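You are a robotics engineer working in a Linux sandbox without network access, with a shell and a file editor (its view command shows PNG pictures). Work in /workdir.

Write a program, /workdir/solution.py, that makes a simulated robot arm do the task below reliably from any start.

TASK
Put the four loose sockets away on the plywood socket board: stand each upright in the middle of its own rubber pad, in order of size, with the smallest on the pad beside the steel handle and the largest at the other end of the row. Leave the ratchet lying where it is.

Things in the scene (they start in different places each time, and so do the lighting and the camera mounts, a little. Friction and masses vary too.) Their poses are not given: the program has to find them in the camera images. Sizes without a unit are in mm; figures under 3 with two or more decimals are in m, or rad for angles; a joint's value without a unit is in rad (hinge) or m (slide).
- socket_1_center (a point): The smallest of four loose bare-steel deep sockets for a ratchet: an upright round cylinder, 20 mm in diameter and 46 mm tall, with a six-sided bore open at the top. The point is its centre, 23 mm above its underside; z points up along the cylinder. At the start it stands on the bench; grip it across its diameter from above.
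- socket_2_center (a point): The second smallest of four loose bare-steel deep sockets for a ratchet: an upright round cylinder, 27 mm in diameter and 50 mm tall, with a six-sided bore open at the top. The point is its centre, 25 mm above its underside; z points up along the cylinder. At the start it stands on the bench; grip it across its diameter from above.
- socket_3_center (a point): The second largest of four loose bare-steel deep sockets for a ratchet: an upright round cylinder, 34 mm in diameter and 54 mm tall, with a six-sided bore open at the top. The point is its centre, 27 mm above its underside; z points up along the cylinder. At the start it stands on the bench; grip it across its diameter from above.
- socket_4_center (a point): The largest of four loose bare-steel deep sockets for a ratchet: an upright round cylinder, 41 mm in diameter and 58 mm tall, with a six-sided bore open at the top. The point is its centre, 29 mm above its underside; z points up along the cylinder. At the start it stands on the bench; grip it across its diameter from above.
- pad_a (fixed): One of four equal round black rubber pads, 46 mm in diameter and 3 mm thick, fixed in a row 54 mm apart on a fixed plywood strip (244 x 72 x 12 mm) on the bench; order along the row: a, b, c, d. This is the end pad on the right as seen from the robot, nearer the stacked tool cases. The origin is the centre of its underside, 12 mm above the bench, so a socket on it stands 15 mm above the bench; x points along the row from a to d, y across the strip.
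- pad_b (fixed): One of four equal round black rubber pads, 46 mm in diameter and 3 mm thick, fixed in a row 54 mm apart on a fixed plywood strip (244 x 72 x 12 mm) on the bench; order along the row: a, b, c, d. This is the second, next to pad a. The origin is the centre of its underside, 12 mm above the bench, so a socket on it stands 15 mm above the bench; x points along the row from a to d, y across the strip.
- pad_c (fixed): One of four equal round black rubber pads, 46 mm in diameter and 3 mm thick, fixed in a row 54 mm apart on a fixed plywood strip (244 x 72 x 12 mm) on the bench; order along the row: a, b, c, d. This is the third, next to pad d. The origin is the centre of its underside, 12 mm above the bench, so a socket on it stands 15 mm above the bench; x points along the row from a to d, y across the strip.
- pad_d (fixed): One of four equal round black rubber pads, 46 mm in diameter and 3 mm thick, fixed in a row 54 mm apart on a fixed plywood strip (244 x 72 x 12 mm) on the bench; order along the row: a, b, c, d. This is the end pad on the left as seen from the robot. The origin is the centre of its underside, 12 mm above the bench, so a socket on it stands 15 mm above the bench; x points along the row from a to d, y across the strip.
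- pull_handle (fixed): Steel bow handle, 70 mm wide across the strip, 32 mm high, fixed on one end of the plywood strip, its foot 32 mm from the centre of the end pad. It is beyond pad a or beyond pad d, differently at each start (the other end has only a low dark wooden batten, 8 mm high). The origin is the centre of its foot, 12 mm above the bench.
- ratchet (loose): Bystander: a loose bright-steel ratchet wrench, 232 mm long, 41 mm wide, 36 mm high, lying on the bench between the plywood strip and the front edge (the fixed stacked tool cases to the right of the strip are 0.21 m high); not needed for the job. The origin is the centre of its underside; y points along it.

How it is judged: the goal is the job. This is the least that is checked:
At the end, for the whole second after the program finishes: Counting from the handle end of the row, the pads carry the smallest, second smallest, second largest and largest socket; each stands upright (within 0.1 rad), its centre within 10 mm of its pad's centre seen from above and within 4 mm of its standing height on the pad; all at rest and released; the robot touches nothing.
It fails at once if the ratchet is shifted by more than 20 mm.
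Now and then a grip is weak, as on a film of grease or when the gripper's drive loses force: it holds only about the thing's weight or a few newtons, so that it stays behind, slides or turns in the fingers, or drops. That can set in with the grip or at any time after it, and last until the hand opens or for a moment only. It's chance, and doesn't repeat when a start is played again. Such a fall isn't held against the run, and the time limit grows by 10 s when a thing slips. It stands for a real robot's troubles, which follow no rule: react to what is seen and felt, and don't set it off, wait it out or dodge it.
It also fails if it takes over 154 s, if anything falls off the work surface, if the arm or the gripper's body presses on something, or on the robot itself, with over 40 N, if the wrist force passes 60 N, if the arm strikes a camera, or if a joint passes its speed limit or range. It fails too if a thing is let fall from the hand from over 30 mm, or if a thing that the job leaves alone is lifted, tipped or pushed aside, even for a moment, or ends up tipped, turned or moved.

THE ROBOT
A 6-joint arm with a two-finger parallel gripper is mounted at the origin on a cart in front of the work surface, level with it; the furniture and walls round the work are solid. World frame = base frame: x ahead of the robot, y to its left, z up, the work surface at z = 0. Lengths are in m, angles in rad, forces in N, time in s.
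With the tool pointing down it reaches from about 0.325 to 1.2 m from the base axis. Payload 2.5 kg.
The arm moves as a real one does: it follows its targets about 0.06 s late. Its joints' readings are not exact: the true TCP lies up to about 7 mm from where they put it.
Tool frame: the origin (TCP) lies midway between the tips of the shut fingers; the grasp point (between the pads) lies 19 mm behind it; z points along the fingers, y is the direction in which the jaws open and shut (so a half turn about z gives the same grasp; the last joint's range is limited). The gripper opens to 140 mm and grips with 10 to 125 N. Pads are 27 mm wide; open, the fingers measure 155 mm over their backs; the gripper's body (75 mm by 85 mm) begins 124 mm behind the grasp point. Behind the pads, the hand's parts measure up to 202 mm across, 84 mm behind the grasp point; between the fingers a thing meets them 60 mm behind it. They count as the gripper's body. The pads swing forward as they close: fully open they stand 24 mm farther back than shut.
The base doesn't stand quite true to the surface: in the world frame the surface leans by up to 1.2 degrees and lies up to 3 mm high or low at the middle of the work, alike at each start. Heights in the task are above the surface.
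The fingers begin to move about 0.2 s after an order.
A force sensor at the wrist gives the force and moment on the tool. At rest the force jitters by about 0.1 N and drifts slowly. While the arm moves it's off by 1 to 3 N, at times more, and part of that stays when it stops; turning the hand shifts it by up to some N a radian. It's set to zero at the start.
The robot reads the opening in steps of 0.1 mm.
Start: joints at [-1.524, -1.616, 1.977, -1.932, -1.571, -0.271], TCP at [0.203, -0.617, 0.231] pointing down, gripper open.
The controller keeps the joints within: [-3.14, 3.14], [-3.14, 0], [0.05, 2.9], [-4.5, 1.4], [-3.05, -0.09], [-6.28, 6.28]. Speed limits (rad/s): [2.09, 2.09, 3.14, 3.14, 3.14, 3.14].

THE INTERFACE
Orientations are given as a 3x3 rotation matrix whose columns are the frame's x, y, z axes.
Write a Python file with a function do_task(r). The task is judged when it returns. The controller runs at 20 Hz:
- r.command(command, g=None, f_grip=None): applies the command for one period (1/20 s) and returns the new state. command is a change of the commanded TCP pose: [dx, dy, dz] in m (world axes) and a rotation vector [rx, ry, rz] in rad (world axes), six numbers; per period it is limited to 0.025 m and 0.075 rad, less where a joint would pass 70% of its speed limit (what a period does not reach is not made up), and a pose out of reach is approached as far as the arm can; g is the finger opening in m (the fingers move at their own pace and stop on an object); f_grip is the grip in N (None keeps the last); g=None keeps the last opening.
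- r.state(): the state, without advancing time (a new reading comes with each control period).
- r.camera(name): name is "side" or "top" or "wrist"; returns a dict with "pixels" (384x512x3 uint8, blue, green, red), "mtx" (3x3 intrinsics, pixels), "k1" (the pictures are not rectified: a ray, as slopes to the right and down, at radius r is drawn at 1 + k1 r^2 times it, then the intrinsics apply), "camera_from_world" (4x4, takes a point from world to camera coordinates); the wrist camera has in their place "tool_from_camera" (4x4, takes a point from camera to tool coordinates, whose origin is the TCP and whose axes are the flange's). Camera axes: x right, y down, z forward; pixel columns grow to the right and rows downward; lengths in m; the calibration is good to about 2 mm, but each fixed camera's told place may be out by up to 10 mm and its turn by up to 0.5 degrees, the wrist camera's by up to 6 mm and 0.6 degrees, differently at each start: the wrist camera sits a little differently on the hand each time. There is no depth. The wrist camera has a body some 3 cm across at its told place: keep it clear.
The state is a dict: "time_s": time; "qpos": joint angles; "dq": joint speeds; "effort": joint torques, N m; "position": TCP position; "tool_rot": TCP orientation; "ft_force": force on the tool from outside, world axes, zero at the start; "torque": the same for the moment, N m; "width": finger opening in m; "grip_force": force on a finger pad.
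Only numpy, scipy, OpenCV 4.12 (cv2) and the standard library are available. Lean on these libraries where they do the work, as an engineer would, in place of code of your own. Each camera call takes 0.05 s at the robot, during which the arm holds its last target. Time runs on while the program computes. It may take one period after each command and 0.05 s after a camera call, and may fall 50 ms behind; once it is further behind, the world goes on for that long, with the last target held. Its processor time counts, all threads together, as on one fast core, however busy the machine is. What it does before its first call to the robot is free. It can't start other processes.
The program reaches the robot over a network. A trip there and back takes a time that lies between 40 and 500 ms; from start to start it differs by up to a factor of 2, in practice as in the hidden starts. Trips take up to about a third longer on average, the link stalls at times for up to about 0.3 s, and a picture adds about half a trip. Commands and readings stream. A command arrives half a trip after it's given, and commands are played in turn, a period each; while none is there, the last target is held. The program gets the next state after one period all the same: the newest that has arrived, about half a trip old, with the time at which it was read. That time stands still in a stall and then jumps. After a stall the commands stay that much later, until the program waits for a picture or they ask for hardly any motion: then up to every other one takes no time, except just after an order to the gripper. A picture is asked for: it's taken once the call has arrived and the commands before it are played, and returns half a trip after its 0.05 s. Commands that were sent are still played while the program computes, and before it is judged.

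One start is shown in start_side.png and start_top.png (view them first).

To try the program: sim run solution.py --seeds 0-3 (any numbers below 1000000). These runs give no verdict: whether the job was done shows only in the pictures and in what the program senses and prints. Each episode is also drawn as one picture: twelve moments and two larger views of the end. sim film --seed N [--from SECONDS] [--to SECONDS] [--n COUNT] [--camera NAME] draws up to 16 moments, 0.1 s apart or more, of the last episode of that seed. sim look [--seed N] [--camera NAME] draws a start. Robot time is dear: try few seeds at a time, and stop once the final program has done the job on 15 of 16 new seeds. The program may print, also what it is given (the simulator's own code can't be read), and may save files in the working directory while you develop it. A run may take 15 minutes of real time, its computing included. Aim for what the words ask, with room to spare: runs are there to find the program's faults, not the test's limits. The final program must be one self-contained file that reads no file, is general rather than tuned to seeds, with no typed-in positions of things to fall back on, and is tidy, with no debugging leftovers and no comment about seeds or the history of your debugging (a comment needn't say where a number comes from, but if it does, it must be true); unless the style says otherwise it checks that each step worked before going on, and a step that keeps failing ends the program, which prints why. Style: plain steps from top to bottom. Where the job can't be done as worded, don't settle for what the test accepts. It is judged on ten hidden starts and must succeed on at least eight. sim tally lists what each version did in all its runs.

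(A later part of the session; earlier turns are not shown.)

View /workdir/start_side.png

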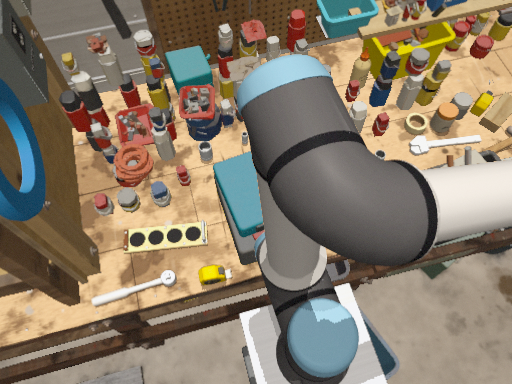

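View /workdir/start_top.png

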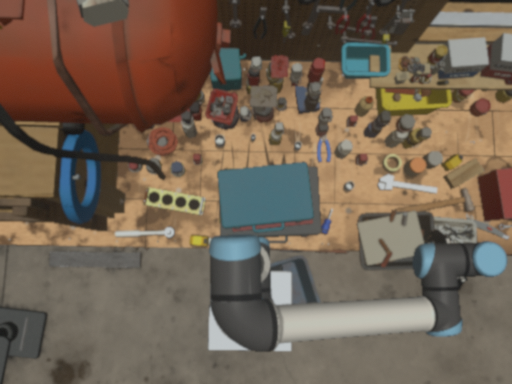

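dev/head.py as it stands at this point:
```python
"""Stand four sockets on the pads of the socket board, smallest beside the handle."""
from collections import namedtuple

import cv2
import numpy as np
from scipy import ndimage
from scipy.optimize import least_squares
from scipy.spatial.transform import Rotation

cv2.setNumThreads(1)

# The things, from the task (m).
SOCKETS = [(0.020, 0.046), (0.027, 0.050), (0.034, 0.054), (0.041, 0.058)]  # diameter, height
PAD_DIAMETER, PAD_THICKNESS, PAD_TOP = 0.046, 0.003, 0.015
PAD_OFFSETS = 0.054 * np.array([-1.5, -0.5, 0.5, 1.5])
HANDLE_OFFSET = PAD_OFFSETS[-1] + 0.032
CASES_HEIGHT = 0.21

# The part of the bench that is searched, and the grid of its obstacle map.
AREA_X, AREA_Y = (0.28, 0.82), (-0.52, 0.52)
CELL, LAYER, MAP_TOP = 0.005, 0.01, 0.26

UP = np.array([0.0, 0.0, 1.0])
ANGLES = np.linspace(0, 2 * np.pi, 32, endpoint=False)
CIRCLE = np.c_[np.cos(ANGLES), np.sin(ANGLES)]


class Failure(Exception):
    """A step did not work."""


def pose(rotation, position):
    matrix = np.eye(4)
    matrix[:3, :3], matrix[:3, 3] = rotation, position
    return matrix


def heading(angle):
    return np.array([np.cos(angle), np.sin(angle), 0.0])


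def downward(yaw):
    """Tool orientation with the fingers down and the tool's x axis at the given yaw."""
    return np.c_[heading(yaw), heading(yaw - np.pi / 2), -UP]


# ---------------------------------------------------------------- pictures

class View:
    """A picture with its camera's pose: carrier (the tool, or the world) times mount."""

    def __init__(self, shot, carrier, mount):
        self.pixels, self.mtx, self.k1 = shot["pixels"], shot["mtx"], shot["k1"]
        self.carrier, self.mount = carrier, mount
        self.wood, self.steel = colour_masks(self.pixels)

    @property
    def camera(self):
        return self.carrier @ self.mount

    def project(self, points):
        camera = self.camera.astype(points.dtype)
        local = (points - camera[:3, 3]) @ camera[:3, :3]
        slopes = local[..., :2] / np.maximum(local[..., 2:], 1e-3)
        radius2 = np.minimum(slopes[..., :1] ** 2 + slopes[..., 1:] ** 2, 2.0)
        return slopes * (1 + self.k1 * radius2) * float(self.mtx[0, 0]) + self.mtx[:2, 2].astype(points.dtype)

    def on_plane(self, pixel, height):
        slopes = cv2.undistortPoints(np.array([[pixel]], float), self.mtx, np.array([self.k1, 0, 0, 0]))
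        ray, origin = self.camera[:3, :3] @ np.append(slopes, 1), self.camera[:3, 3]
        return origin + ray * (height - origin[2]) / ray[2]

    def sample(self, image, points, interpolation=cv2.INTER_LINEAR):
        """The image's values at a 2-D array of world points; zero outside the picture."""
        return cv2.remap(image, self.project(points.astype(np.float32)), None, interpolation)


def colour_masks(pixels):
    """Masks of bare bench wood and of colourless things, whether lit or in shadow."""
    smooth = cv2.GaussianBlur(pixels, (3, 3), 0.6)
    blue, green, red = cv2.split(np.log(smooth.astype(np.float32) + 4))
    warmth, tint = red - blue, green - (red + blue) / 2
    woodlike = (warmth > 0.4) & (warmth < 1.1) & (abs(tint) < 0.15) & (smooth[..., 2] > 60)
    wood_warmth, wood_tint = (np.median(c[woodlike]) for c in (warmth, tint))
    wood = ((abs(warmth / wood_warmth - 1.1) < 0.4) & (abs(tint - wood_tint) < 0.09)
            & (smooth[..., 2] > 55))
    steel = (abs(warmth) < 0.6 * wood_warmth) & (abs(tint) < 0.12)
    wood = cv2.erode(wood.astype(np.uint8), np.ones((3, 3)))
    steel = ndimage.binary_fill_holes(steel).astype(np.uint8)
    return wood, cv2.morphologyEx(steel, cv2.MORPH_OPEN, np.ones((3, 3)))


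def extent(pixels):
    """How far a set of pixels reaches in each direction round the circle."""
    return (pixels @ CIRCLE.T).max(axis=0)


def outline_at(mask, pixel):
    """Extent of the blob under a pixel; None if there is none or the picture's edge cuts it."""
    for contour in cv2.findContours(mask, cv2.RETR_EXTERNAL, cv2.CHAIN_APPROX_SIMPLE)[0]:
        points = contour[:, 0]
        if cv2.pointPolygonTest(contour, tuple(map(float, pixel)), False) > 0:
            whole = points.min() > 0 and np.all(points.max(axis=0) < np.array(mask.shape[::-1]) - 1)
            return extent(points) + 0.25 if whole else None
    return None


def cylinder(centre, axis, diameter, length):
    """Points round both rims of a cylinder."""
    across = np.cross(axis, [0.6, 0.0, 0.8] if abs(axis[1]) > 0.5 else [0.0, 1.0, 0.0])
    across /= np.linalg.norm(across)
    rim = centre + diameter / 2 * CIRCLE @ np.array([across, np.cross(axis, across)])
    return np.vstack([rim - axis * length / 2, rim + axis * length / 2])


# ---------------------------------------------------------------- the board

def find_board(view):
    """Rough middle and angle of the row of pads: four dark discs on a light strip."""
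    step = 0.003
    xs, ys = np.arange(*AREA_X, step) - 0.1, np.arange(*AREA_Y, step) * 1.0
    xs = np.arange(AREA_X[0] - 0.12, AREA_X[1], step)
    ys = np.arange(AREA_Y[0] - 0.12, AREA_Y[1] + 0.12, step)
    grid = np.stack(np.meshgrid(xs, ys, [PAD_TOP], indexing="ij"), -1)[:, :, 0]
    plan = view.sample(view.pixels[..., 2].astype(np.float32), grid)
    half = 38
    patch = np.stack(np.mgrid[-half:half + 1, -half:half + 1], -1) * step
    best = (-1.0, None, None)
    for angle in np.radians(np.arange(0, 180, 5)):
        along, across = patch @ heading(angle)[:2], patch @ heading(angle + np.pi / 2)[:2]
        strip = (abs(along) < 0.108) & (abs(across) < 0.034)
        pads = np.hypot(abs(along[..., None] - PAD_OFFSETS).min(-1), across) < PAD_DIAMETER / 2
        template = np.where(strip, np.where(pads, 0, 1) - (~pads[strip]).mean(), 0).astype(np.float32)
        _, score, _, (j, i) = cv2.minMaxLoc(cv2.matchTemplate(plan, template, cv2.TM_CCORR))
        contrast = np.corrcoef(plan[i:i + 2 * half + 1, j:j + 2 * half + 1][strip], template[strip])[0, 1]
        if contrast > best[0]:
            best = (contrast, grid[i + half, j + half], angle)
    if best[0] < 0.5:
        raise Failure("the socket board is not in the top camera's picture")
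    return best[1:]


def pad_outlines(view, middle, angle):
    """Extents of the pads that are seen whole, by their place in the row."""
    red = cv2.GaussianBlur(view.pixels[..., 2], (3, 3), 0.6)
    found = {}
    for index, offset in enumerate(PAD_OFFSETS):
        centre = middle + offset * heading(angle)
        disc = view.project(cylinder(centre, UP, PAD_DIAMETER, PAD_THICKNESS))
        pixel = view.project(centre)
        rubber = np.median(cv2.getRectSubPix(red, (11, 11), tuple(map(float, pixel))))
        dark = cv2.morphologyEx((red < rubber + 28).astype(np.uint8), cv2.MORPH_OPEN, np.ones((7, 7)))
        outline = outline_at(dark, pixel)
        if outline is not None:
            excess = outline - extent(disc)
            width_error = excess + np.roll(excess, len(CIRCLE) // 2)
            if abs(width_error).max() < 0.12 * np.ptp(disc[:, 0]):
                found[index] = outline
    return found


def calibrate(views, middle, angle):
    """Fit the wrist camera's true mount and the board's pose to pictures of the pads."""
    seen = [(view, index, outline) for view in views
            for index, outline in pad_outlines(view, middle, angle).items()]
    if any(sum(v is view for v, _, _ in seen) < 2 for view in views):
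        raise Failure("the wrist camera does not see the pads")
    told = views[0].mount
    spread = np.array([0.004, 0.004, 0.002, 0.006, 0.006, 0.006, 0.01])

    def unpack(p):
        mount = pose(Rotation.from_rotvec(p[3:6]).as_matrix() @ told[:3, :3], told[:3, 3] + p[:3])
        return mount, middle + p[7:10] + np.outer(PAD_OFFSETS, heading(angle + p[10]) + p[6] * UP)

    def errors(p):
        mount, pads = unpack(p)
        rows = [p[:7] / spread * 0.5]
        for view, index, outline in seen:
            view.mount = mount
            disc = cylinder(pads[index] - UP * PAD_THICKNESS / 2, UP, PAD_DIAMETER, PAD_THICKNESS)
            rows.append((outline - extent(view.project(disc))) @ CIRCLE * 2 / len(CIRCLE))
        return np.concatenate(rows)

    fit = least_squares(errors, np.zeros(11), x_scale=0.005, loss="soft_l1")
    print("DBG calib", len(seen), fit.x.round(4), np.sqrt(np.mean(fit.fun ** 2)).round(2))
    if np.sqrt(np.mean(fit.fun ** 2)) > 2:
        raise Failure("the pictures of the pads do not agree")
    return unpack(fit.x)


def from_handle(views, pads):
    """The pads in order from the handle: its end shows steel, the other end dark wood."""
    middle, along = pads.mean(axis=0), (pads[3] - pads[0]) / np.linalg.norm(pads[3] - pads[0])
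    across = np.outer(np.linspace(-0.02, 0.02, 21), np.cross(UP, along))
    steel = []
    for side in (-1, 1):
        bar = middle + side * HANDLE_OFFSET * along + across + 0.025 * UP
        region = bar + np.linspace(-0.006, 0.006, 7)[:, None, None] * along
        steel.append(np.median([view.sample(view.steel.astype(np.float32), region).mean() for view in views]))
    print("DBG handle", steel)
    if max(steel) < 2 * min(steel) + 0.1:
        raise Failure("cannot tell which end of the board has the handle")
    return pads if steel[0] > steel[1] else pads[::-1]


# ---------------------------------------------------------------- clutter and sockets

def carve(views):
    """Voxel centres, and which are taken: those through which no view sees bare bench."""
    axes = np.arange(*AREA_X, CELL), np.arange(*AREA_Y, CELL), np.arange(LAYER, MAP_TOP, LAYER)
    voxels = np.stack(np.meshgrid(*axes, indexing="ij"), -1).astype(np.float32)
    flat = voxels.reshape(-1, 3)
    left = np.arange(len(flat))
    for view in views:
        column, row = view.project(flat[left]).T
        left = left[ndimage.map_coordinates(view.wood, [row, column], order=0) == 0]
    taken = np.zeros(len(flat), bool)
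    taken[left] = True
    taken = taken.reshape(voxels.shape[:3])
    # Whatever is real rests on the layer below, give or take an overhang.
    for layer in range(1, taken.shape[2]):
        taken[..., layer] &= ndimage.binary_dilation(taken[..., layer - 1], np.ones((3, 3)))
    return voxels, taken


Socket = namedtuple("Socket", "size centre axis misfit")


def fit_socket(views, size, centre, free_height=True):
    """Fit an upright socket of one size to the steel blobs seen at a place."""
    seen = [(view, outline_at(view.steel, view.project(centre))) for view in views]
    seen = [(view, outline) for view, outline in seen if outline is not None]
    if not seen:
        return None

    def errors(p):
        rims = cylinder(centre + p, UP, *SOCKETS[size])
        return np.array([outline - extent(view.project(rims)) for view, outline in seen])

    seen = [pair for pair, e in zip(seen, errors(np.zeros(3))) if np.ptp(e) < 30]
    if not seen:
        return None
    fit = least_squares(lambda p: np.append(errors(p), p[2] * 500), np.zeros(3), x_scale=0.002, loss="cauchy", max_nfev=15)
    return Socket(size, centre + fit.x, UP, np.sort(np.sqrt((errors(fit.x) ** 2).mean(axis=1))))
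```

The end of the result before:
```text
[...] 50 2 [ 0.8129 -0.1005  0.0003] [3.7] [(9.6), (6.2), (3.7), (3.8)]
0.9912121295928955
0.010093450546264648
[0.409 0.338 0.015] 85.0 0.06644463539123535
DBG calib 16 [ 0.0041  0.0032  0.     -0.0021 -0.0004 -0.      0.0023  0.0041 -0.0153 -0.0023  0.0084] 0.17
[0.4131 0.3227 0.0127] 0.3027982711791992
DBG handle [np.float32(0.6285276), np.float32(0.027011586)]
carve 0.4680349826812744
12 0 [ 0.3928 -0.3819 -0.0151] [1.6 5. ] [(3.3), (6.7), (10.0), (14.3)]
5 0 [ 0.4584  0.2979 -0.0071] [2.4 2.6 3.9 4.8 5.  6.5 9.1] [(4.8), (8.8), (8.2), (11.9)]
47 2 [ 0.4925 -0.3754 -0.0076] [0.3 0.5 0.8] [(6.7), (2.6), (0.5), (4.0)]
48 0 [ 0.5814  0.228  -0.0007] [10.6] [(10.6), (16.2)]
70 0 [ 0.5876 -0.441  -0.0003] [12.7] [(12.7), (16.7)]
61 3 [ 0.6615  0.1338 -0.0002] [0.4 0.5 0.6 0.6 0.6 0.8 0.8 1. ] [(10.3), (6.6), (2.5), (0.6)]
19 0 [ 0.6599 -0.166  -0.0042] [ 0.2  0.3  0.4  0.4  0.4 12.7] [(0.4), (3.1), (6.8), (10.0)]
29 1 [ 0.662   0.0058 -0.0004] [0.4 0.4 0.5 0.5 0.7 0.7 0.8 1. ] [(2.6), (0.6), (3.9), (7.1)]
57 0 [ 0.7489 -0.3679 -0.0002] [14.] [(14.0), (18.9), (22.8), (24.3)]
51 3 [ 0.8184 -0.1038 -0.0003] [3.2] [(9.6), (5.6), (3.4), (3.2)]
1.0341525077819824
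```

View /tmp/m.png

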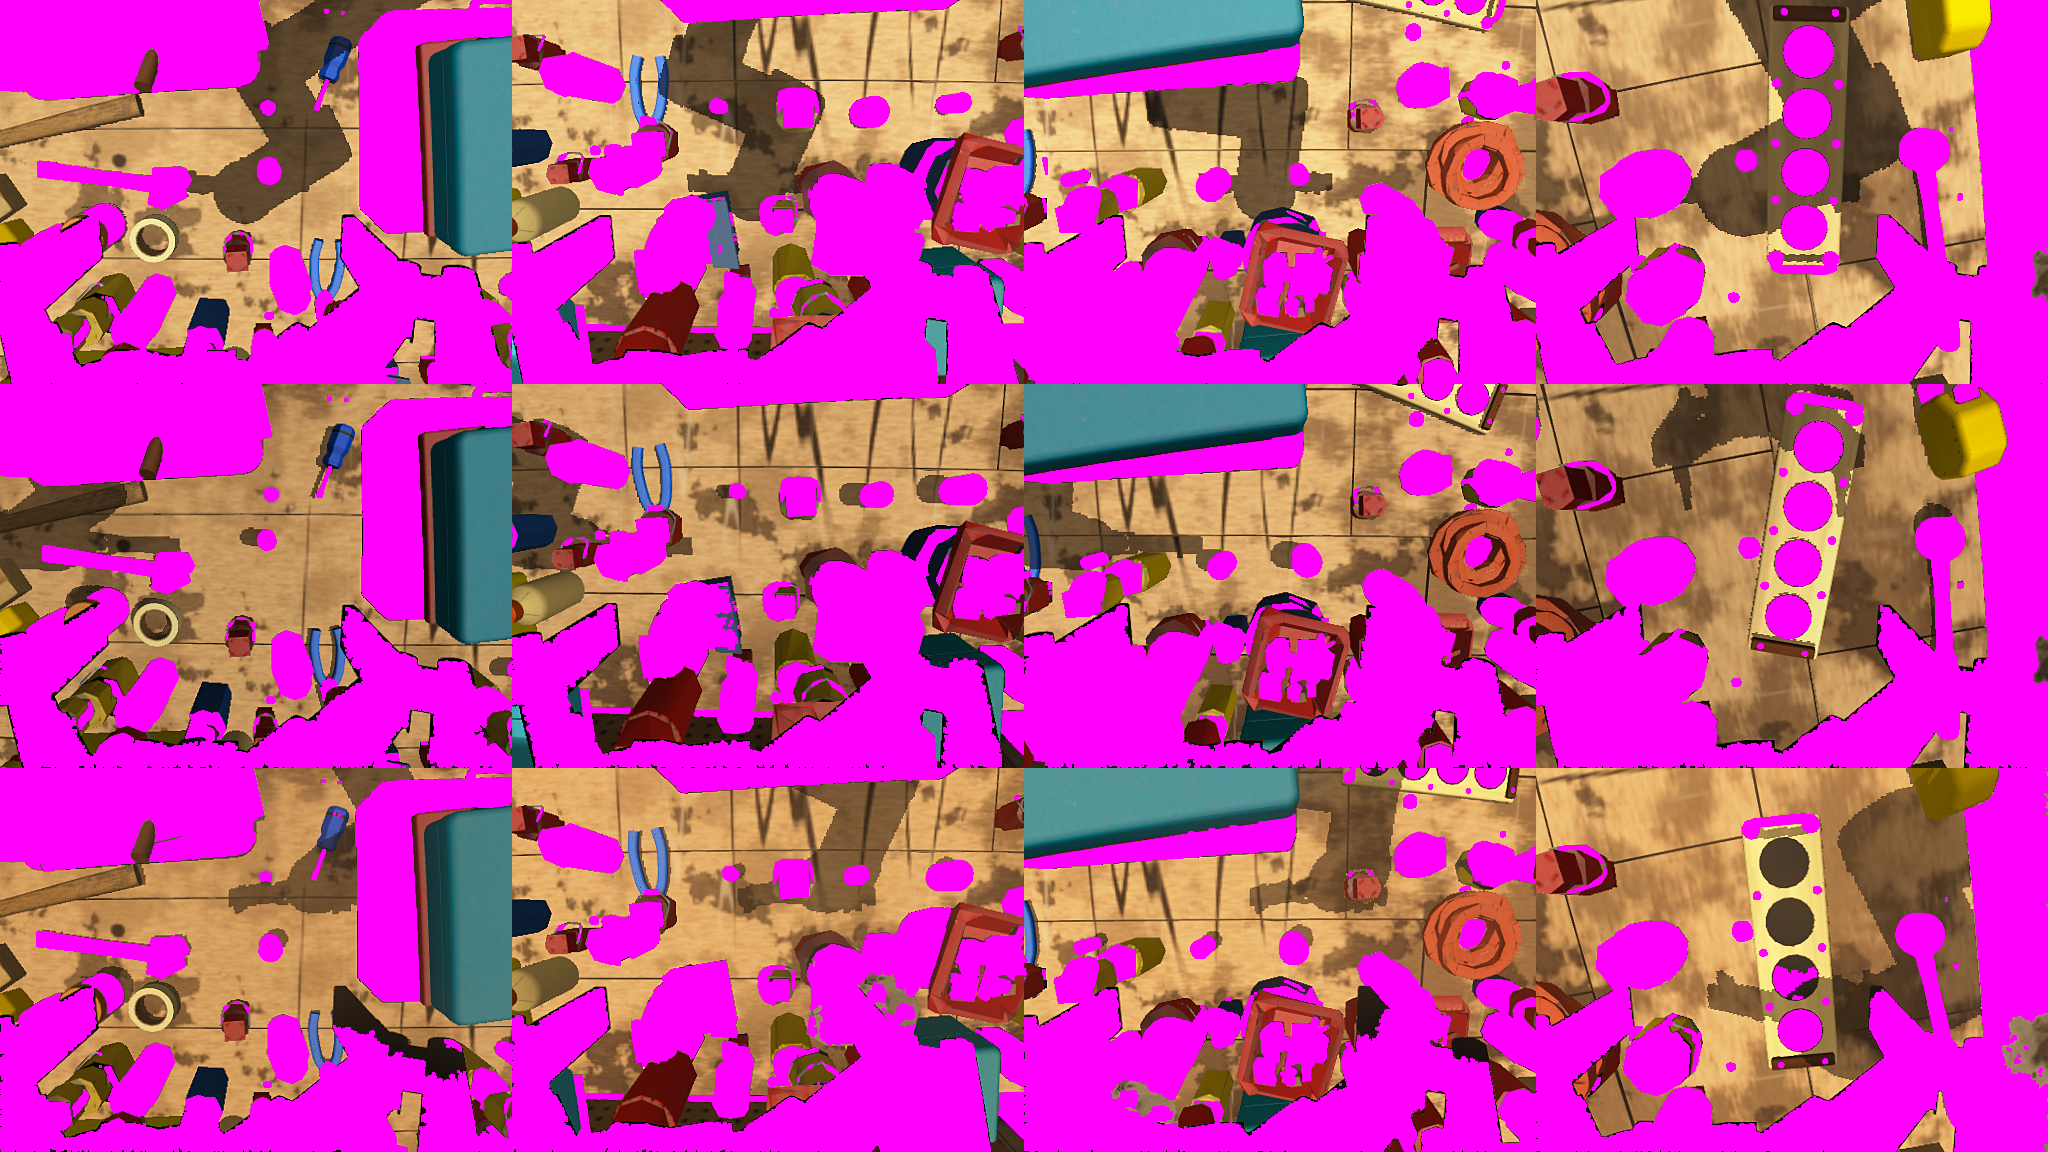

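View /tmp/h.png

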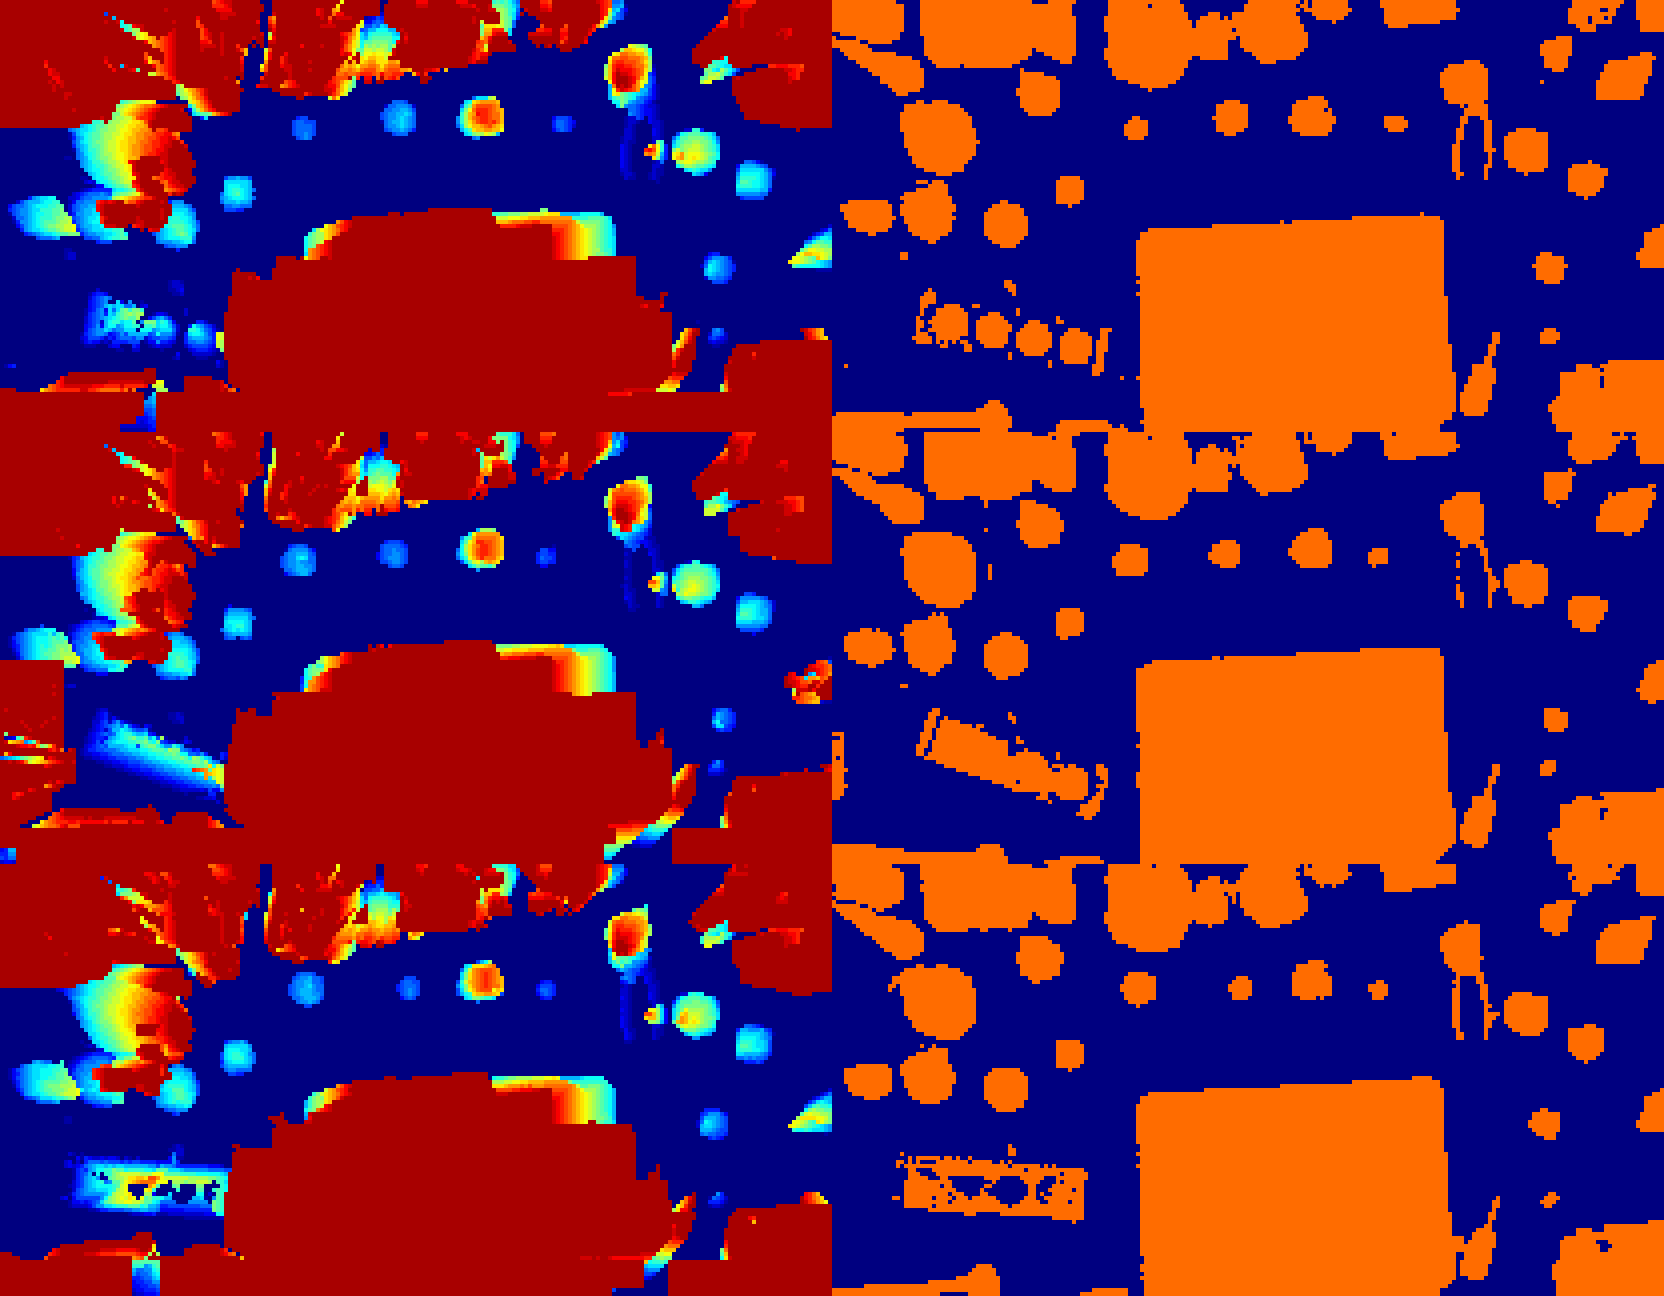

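```bash
cd /workdir; python3 - <<'E'
s=open('dev/head.py').read()
s=s.replace("    xs, ys = np.arange(*AREA_X, step) - 0.1, np.arange(*AREA_Y, step) * 1.0\n","")
s=s.replace("(abs(tint) < 0.12)\n","(abs(tint) < 0.12) & (smooth[..., 1] > 30)\n")
s=s[:s.index("Socket = namedtuple")]
open('dev/a.py','w').write(s)
E
cat > dev/b.py <<'E'
Socket = namedtuple("Socket", "size centre axis misfit")


def fit_socket(views, size, centre, height_weight=500):
    """Fit an upright socket of one size to the steel blobs seen at a place."""
    seen = [(view, outline_at(view.steel, view.project(centre))) for view in views]
    seen = [(view, outline) for view, outline in seen if outline is not None]

    def errors(p):
        rims = cylinder(centre + p, UP, *SOCKETS[size])
        return np.array([outline - extent(view.project(rims)) for view, outline in seen])

    seen = [pair for pair, error in zip(seen, errors(np.zeros(3))) if abs(error).max() < 14]
    if len(seen) < min(2, len(views)):
        return Socket(size, centre, UP, np.inf)
    fit = least_squares(lambda p: np.append(errors(p), p[2] * height_weight), np.zeros(3),
                        x_scale=0.002, loss="cauchy", max_nfev=12)
    misfit = np.median(np.sqrt((errors(fit.x) ** 2).mean(axis=1)))
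    return Socket(size, centre + fit.x, UP, misfit if abs(fit.x[2]) < 0.018 else np.inf)


def find_sockets(views, voxels, taken, pads):
    """The four sockets: the small lone things in the map that fit their sizes best."""
    labels, count = ndimage.label(taken[..., 1])
    best = {}
    for label in range(1, count + 1):
        cells = voxels[..., 1, :2][labels == label]
        place = cells.mean(axis=0)
        if not 4 <= len(cells) <= 100 or np.linalg.norm(pads[:, :2] - place, axis=1).min() < 0.04:
            continue
        fits = [fit_socket(views, size, np.append(place, height / 2))
                for size, (_, height) in enumerate(SOCKETS)]
        fit = min(fits, key=lambda f: f.misfit)
        if fit.misfit < (best[fit.size].misfit if fit.size in best else MAX_MISFIT):
            best[fit.size] = fit
    print("DBG", [(f.size, f.centre.round(4), round(f.misfit, 2)) for f in best.values()])
    if len(best) < len(SOCKETS):
        raise Failure(f"found only {len(best)} of the four sockets")
    return [best[size] for size in range(len(SOCKETS))]


MAX_MISFIT = 1.5
TRAVEL_HEIGHT, SURVEY_HEIGHT = 0.28, 0.30
TIP_HEIGHT, JAW_PLAY, GRIP_FORCE = 0.014, 0.020, 25


def clearance(obstacles, tcp, rotation, opening):
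    """Least distance from points to the hand on its way along the fingers to a pose."""
    local = (obstacles - tcp) @ rotation
    # Boxes open to the rear: centre x, y, half size x, y, and how far behind the TCP they begin.
    parts = [(0, 0, 0.014, opening / 2 + 0.014, 0.0),
             (0, 0, 0.020, opening / 2 + 0.034, 0.055),
             (0, 0, 0.020, max(opening / 2 + 0.034, 0.066), 0.100),
             (0, 0, 0.038, 0.043, 0.140),
             (0.066, 0.021, 0.020, 0.020, 0.205)]
    gaps = [np.c_[abs(local[:, :2] - part[:2]) - part[2:4], local[:, 2] + part[4]] for part in parts]
    return min(np.linalg.norm(np.maximum(gap, 0), axis=1).min(initial=1.0) for gap in gaps)


def grip_yaw(obstacles, socket, preferred):
    """The yaw with most room round the hand; among roomy ones, the nearest to the preferred."""
    diameter, height = SOCKETS[socket.size]
    distance = np.linalg.norm(obstacles[:, :2] - socket.centre[:2], axis=1)
    near = obstacles[(distance > diameter / 2 + 0.012) & (distance < 0.14)]
    tcp = socket.centre + (TIP_HEIGHT - height / 2) * UP
    turns = np.radians(np.arange(-180, 180, 10))
    room = np.array([clearance(near, tcp, downward(preferred + turn), diameter + JAW_PLAY) for turn in turns])
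    choice = np.argmax(np.minimum(room, 0.025) - 0.001 * abs(turns))
    print("DBG room", socket.size, np.degrees(preferred + turns[choice]).round(), room[choice].round(3), (room * 1000).astype(int))
    if room[choice] < 0.003:
        raise Failure("no room for the hand round the socket")
    return preferred + turns[choice]


# ---------------------------------------------------------------- the arm

class Arm:
    """Keeps the commanded pose (position, yaw, pitch about the jaws' axis) and streams moves."""

    def __init__(self, robot):
        self.robot, self.mount = robot, None
        state = robot.state()
        rotation = state["tool_rot"]
        self.target = np.append(state["position"], [np.arctan2(rotation[1, 0], rotation[0, 0]), 0.0])

    @staticmethod
    def rotation(target):
        return downward(target[3]) @ Rotation.from_rotvec([0, target[4], 0]).as_matrix()

    def step(self, target, **grip):
        turn = Rotation.from_matrix(self.rotation(target) @ self.rotation(self.target).T)
        state = self.robot.command(np.append(target[:3] - self.target[:3], turn.as_rotvec()), **grip)
        self.target = np.array(target)
        return state

    def move(self, *waypoints, speed=0.42):
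        """Run through (position, yaw[, pitch]) waypoints, with rounded corners and soft ends."""
        here, steps = self.target, []
        for position, *angles in waypoints:
            change = np.r_[position, angles, 0.0][:5] - here
            count = int(max(np.linalg.norm(change[:3]) / speed, np.linalg.norm(change[3:]) / 1.25) / 0.05) + 1
            steps += [change / count] * count
            here = here + change
        window = np.hanning(9)[1:-1]
        for change in np.transpose([np.convolve(c, window / window.sum()) for c in np.transpose(steps)]):
            self.step(self.target + change)

    def settle(self):
        """Wait until the readings show the arm at rest on its target."""
        for _ in range(60):
            state = self.step(self.target)
            if np.linalg.norm(state["position"] - self.target[:3]) < 0.001 and abs(state["dq"]).max() < 0.01:
                return state
        raise Failure("the arm does not reach its target")

    def look(self):
        for _ in range(2):
            self.step(self.target)
        shot, state = self.robot.camera("wrist"), self.robot.state()
        mount = shot["tool_from_camera"] if self.mount is None else self.mount
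        return View(shot, pose(state["tool_rot"], state["position"]), mount)

    def open(self, width):
        for _ in range(60):
            if abs(self.step(self.target, g=width)["width"] - width) < 0.002:
                return
        raise Failure("the fingers do not open")

    def close(self):
        """Shut the fingers and return the opening at which they stop."""
        start, widths = self.robot.state()["width"], {}
        for _ in range(60):
            state = self.step(self.target, g=0.0, f_grip=GRIP_FORCE)
            widths[state["time_s"]] = state["width"]
            last = list(widths.values())[-4:]
            if state["width"] < start - 0.004 and np.ptp(last) < 0.0005:
                break
        return state["width"]

    def touch_down(self, lowest):
        """Lower the hand until its load rests; the target never runs far ahead of the readings."""
        rest = self.settle()["ft_force"][2]
        for _ in range(200):
            state = self.robot.state()
            if state["ft_force"][2] - rest > 3.0:
                return True
            if state["position"][2] < lowest:
                break
            lead = state["position"][2] - self.target[2]
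            self.step(self.target - [0, 0, np.clip(0.002 - lead, 0, 0.0006), 0, 0])
        return False


def at_height(point, height):
    return np.append(point[:2], height)


def do_task(r):
    arm = Arm(r)
    shot = r.camera("top")
    middle, angle = find_board(View(shot, np.eye(4), np.linalg.inv(shot["camera_from_world"])))
    place_yaw = angle - np.pi
    views = []
    arm.move((at_height(arm.target, SURVEY_HEIGHT), arm.target[3] - 0.2), ((.48, -.42, SURVEY_HEIGHT), -np.pi))
    views.append(arm.look())
    for p in [(.58,-.33),(.75,-.30),(.65,-.20),(.75,-.14),(.65,-.05),(.75,.01),(.65,.09),(.75,.15),(.62,.21)]:
        arm.move((at_height(p, SURVEY_HEIGHT), -np.pi))
        views.append(arm.look())
    close = []
    for turn, back, height in [(-90, .04, .24), (-90, .04, .12), (0, 0.02, .14), (90, .04, .12)]:
        yaw = place_yaw + np.radians(turn)
        arm.move((at_height(middle - back * heading(yaw), height), yaw))
        close.append(arm.look())
    arm.mount, pads = calibrate(close, middle, angle)
    for view in views + close:
        view.mount = arm.mount
    pads = from_handle(close, pads)
    voxels, taken = carve(views + close)
    sockets = find_sockets(views, voxels, taken, pads)
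    for socket, pad in zip(sockets, pads):
        diameter, height = SOCKETS[socket.size]
        yaw = grip_yaw(voxels[taken], socket, place_yaw)
        arm.step(arm.target, g=diameter + JAW_PLAY)
        arm.move((at_height(arm.target, TRAVEL_HEIGHT), arm.target[3]), (at_height(socket.centre, TRAVEL_HEIGHT), yaw),
                 (at_height(socket.centre, 0.10), yaw))
        near = fit_socket([arm.look()], socket.size, socket.centre, 1e5)
        print("DBG near", r.state()["time_s"], (near.centre - socket.centre).round(4), near.misfit)
        if near.misfit < 3: socket = near
        arm.move((socket.centre + (TIP_HEIGHT - height / 2) * UP, yaw), speed=0.2)
        print("DBG width", arm.close(), r.state()["grip_force"])
        arm.look()
        arm.move((at_height(arm.target, TRAVEL_HEIGHT), yaw), (at_height(pad, TRAVEL_HEIGHT), place_yaw),
                 (pad + 0.07 * UP, place_yaw))
        arm.look()
        print("DBG width", r.state()["width"], r.state()["grip_force"])
        if r.state()["width"] < 0.01:
            arm.move((at_height(arm.target, TRAVEL_HEIGHT), place_yaw)); arm.look(); continue
        arm.move((pad + (TIP_HEIGHT + 0.005) * UP, place_yaw), speed=0.1)
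        print("DBG touch", arm.touch_down(pad[2] + 0.005), (r.state()["position"] - pad)[2] - TIP_HEIGHT)
        arm.open(diameter + JAW_PLAY)
        arm.move((pad + 0.10 * UP, place_yaw))
        f = fit_socket([arm.look()], socket.size, pad + height / 2 * UP, 1e5)
        print("DBG placed", r.state()["time_s"], (f.centre - pad).round(4), f.misfit)
E
cat > dev/wrap.py <<'E'

_inner = do_task
def do_task(r):
    import pickle
    np.set_printoptions(precision=4,suppress=True,linewidth=200)
    shots, trace = [], []
    class R:
        def state(s): return r.state()
        def command(s,c,g=None,f_grip=None):
            st=r.command(c,g,f_grip); trace.append(st); return st
        def camera(s,n):
            c=r.camera(n); shots.append((n,c,r.state())); return c
    try: _inner(R())
    finally:
        k=int(shots[0][1]['pixels'].sum()%100000); print('log',k)
        pickle.dump((shots,trace),open('/workdir/dev/log_%d.pkl'%k,'wb'))
E
cat dev/a.py dev/b.py dev/wrap.py > dev/run.py; sim run dev/run.py --seeds 4-5
```

```text
seed 4: stopped at 48.54 s: the force at the wrist passed 60 N (48.54 s, 1.22 s of it while the program computed)
  peaks (forces smoothed over 0.04 s; joint_speed as a share of its limit): {'wrist_N': 61.73, 'joint_speed': 0.6}
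  printed:
    DBG calib 16 [-0.0003 -0.0008  0.     -0.0019  0.0013  0.0008  0.0042  0.0044 -0.0019 -0.0085  0.0102] 0.12
    DBG handle [np.float32(0.036358684), np.float32(0.64603597)]
    DBG [(1, array([ 0.4628, -0.3751,  0.0129]), np.float64(0.58)), (3, array([0.6593, 0.1159, 0.0242]), np.float64(0.65)), (0, array([ 0.6557, -0.1829,  0.0137]), np.float64(0.38)), (2, array([0.6677, 0.0067, 0.0217]), np.float64(0.69))]
    DBG room 0 -100.0 0.026 [10  3  1  0  0 11 16  9  5  4  5  6  4  5 13 11 14 16 21 26 28 25 20  7  0  0  0  0  5  6  4  3  3  8 14 16]
    DBG near 20.7667 [-0.     -0.0009 -0.    ] 0.7484131287839009
    DBG width 0.017603999999999998 25.017731796833687
    DBG width 0.017712 22.342571319895796
    DBG touch True 0.0029358703249946685
    DBG placed 28.4167 [-0.0004  0.      0.023 ] 9.346973513254794
    DBG room 1 -20.0 0.012 [ 0  0  0  0  0  0  0  0  0  0  0  0  0  0  0  0  0  0  0  0  0  0  0  4 10  4 10 11  8  0  1  0  0  0  0  0]
    DBG near 31.825 [ 0.0006 -0.0006 -0.    ] 0.7833670822561091
    DBG width 0.024732 24.34115504322108
    DBG width 0.024732 24.43091895263933
    DBG touch True 0.003252866521661719
    DBG placed 39.9833 [-0.0003 -0.0006  0.025 ] 5.661230555287978
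    DBG room 2 -180.0 0.004 [0 0 0 0 0 0 0 0 0 0 2 3 3 0 0 0 0 0 0 0 0 0 0 0 0 0 0 0 0 0 0 0 0 0 0 0]
    DBG near 42.725 [-0.0004 -0.0005 -0.    ] 0.8121088093658095
    DBG width 0.03186 24.515506625175476
    DBG width 0.03186 24.593417644500732
    DBG touch True 0.004396447711693752
    log 42618
seed 5: stopped at 29.22 s: the program stopped with an error, or used up its computing time (29.22 s, 1.07 s of it while the program computed)
  peaks (forces smoothed over 0.04 s; joint_speed as a share of its limit): {'wrist_N': 36.65, 'joint_speed': 0.51}
  printed:
    Traceback (most recent call last):
      File "/workdir/dev/run.py", line 440, in do_task
        try: _inner(R())
             ~~~~~~^^^^^
      File "/workdir/dev/run.py", line 406, in do_task
        yaw = grip_yaw(voxels[taken], socket, place_yaw)
      File "/workdir/dev/run.py", line 295, in grip_yaw
        raise Failure("no room for the hand round the socket")
    program.Failure: no room for the hand round the socket
    DBG calib 16 [-0.0028 -0.002   0.      0.0008 -0.0024 -0.0004  0.0031 -0.0035  0.0024 -0.0055 -0.0246] 0.14
    DBG handle [np.float32(0.04174971), np.float32(0.65779126)]
    DBG [(0, array([ 0.4544, -0.3669,  0.0145]), np.float64(0.64)), (2, array([ 0.6518, -0.1865,  0.0201]), np.float64(0.56)), (3, array([ 0.6538, -0.0099,  0.0257]), np.float64(0.62)), (1, array([0.661 , 0.1176, 0.0232]), np.float64(0.65))]
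    DBG room 0 -45.0 0.005 [0 0 0 0 0 0 0 0 0 0 0 0 0 0 0 0 0 0 0 0 0 0 0 0 5 1 2 0 0 0 0 0 0 0 0 0]
    DBG near 21.225 [ 0.001  -0.0018 -0.    ] 1.1908663978434744
    DBG width 0.017388 25.614106685388833
    DBG width 0.017388 25.341473298612982
    DBG touch True 0.004180240900239244
    DBG placed 29.175 [0.0004 0.0008 0.023 ] 6.278279165277088
    DBG room 1 -105.0 0.0 [0 0 0 0 0 0 0 0 0 0 0 0 0 0 0 0 0 0 0 0 0 0 0 0 0 0 0 0 0 0 0 0 0 0 0 0]
    log 778
seed 4 drawn, picture: /workdir/pics/film_13_4.png
seed 5 drawn, picture: /workdir/pics/film_13_5.png
2 run
```

```bash
cd /workdir; python3 -c "
import pickle,cv2,numpy as np
np.set_printoptions(precision=4,suppress=True,linewidth=200)
sh,tr=pickle.load(open('dev/log_42618.pkl','rb'))
ims=[cv2.resize(c['pixels'][110:340,130:330],None,fx=2.5,fy=2.5,interpolation=cv2.INTER_CUBIC) for n,c,s in sh[15:]]
ims+=[ims[0]*0]*(12-len(ims))
cv2.imwrite('/tmp/m.png',np.vstack([np.hstack(ims[i:i+4]) for i in range(0,12,4)]))
for s in tr:
  if 25.5<s['time_s']<27.8 or s['time_s']>47.2: print(round(s['time_s'],2),s['position'][2].round(4),s['ft_force'],round(s['width'],4),round(s['grip_force'],1))
"
```

View /tmp/m.png

```text
25.52 0.078 [-0.42   -0.6729 -3.2912] 0.0177 22.3
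25.79 0.0767 [ 0.074   0.287  -0.7406] 0.0177 22.3
25.85 0.0768 [ 0.0678  0.3366 -0.6512] 0.0177 22.3
25.89 0.0767 [ 0.2017  0.2112 -0.5501] 0.0177 22.3
25.94 0.0765 [ 0.396   0.1487 -0.1649] 0.0177 22.3
25.99 0.0759 [-0.5943  0.2027  0.2693] 0.0177 22.3
26.04 0.0744 [0.679  0.1622 0.6461] 0.0177 22.3
26.09 0.0719 [-0.0381 -0.1424  0.1503] 0.0177 22.3
26.14 0.0682 [0.057  1.2496 0.0897] 0.0177 22.3
26.19 0.0639 [ 0.1018  0.291  -0.8116] 0.0177 22.3
26.24 0.0595 [-0.5339  0.2944 -0.8689] 0.0177 22.3
26.29 0.0552 [-0.5774  0.4584 -1.0671] 0.0177 22.3
26.34 0.0506 [-1.0582  0.6553 -1.558 ] 0.0177 22.3
26.39 0.046 [-0.9682  0.1407 -1.2078] 0.0177 22.3
26.44 0.0414 [-0.4654 -0.0847 -0.6126] 0.0177 22.3
26.49 0.0368 [-1.4818  0.522  -1.337 ] 0.0177 22.3
26.53 0.0334 [ 0.0903  0.0629 -1.8242] 0.0177 22.3
26.59 0.0295 [ 0.3268  0.1208 -1.6981] 0.0177 22.3
26.64 0.0272 [-0.1227  0.0297 -1.5359] 0.0177 22.3
26.69 0.026 [ 0.4327  0.3009 -1.159 ] 0.0177 22.3
26.74 0.0257 [ 0.1067  0.2675 -1.2541] 0.0177 22.3
26.8 0.0257 [-0.0736  0.2758 -0.6381] 0.0177 22.3
26.84 0.0257 [-0.2805  0.2175 -0.692 ] 0.0177 22.3
26.9 0.0257 [-0.4595  0.3122 -0.2569] 0.0177 22.3
26.93 0.0255 [-0.3777  0.4456 -0.3458] 0.0177 22.3
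26.99 0.0248 [-0.3851  0.4764 -0.364 ] 0.0177 22.3
27.04 0.0242 [-0.2193  0.3016 -0.9305] 0.0177 22.3
27.09 0.0238 [-0.7392  0.3789  2.1989] 0.0177 22.6
27.14 0.0236 [-1.7311  1.3534  2.9168] 0.0177 22.4
27.19 0.0232 [-1.6118  1.4653  2.9047] 0.0177 22.4
27.24 0.0226 [-1.3981  0.6938  2.4843] 0.0177 22.4
27.29 0.0224 [-1.0225  0.7213  2.6707] 0.0177 22.3
27.34 0.0223 [-1.1289  0.3442  2.5808] 0.0177 22.3
27.39 0.0223 [-1.1527  0.5751  2.5632] 0.0177 22.3
27.45 0.0223 [-0.1532 -0.1314  0.2762] 0.0256 0.0
27.49 0.0223 [0.0009 0.3437 0.2298] 0.036 0.0
27.54 0.0223 [-0.1016  0.1955  0.3875] 0.0399 0.0
27.59 0.0223 [-0.0519  0.1581  0.4197] 0.04 0.0
27.64 0.0223 [-0.0159  0.2861  0.1645] 0.04 0.0
27.69 0.0223 [-0.1681  0.1965  0.0142] 0.04 0.0
27.74 0.0228 [-0.1161  0.3901 -0.8219] 0.04 0.0
27.79 0.0247 [ 0.3363  0.4377 -2.4207] 0.04 0.0
47.24 0.0762 [-0.0353 -0.0078 -1.9869] 0.0319 24.6
47.29 0.0762 [-0.1596 -0.2713 -2.075 ] 0.0319 24.6
47.34 0.0762 [-0.0448  0.1333 -2.0241] 0.0319 24.6
47.39 0.076 [ 0.0219 -0.0732 -1.853 ] 0.0319 24.6
47.44 0.0752 [ 0.3428  0.4086 -1.8763] 0.0319 24.6
47.49 0.0737 [-0.1916 -0.0306 -2.0913] 0.0319 24.6
47.54 0.0712 [-0.7643 -0.077  -1.3809] 0.0319 24.6
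47.59 0.0677 [-0.5008  0.5933 -1.4863] 0.0319 24.6
47.64 0.0633 [-0.8696 -0.9604 -1.7717] 0.0319 24.6
47.69 0.0587 [ 0.6771 -0.3184 -1.9536] 0.0319 24.6
47.74 0.054 [ 1.2021 -0.7488 -2.2772] 0.0319 24.6
47.79 0.0493 [ 1.0542  0.6091 -1.596 ] 0.0319 24.6
47.84 0.0447 [ 0.6244  0.8214 -2.1703] 0.0319 24.6
47.89 0.0401 [ 0.2304  0.9996 -1.3309] 0.0319 24.6
47.94 0.0356 [-0.1745  0.3781 -1.8977] 0.0319 24.6
47.99 0.0316 [ 0.1459 -0.519  -2.8291] 0.0319 24.6
48.04 0.0285 [-0.5405  0.4759 -2.1135] 0.0319 24.6
48.09 0.0265 [-0.1682  0.3123 -2.5354] 0.0319 24.6
48.15 0.0254 [-0.4749  0.5742 -2.7089] 0.0319 24.6
48.19 0.0251 [-0.187   0.3532 -2.2209] 0.0319 24.6
48.23 0.0251 [ 0.0456  0.2153 -1.982 ] 0.0319 24.6
48.29 0.0252 [-0.2692  0.1943 -2.1568] 0.0319 24.6
48.34 0.0252 [-0.0984  0.2492 -1.8953] 0.0319 24.6
48.39 0.0248 [-1.2805 -0.8276  2.2424] 0.0319 25.0
48.45 0.0245 [-16.6602  -4.8349  35.1777] 0.0319 27.7
```

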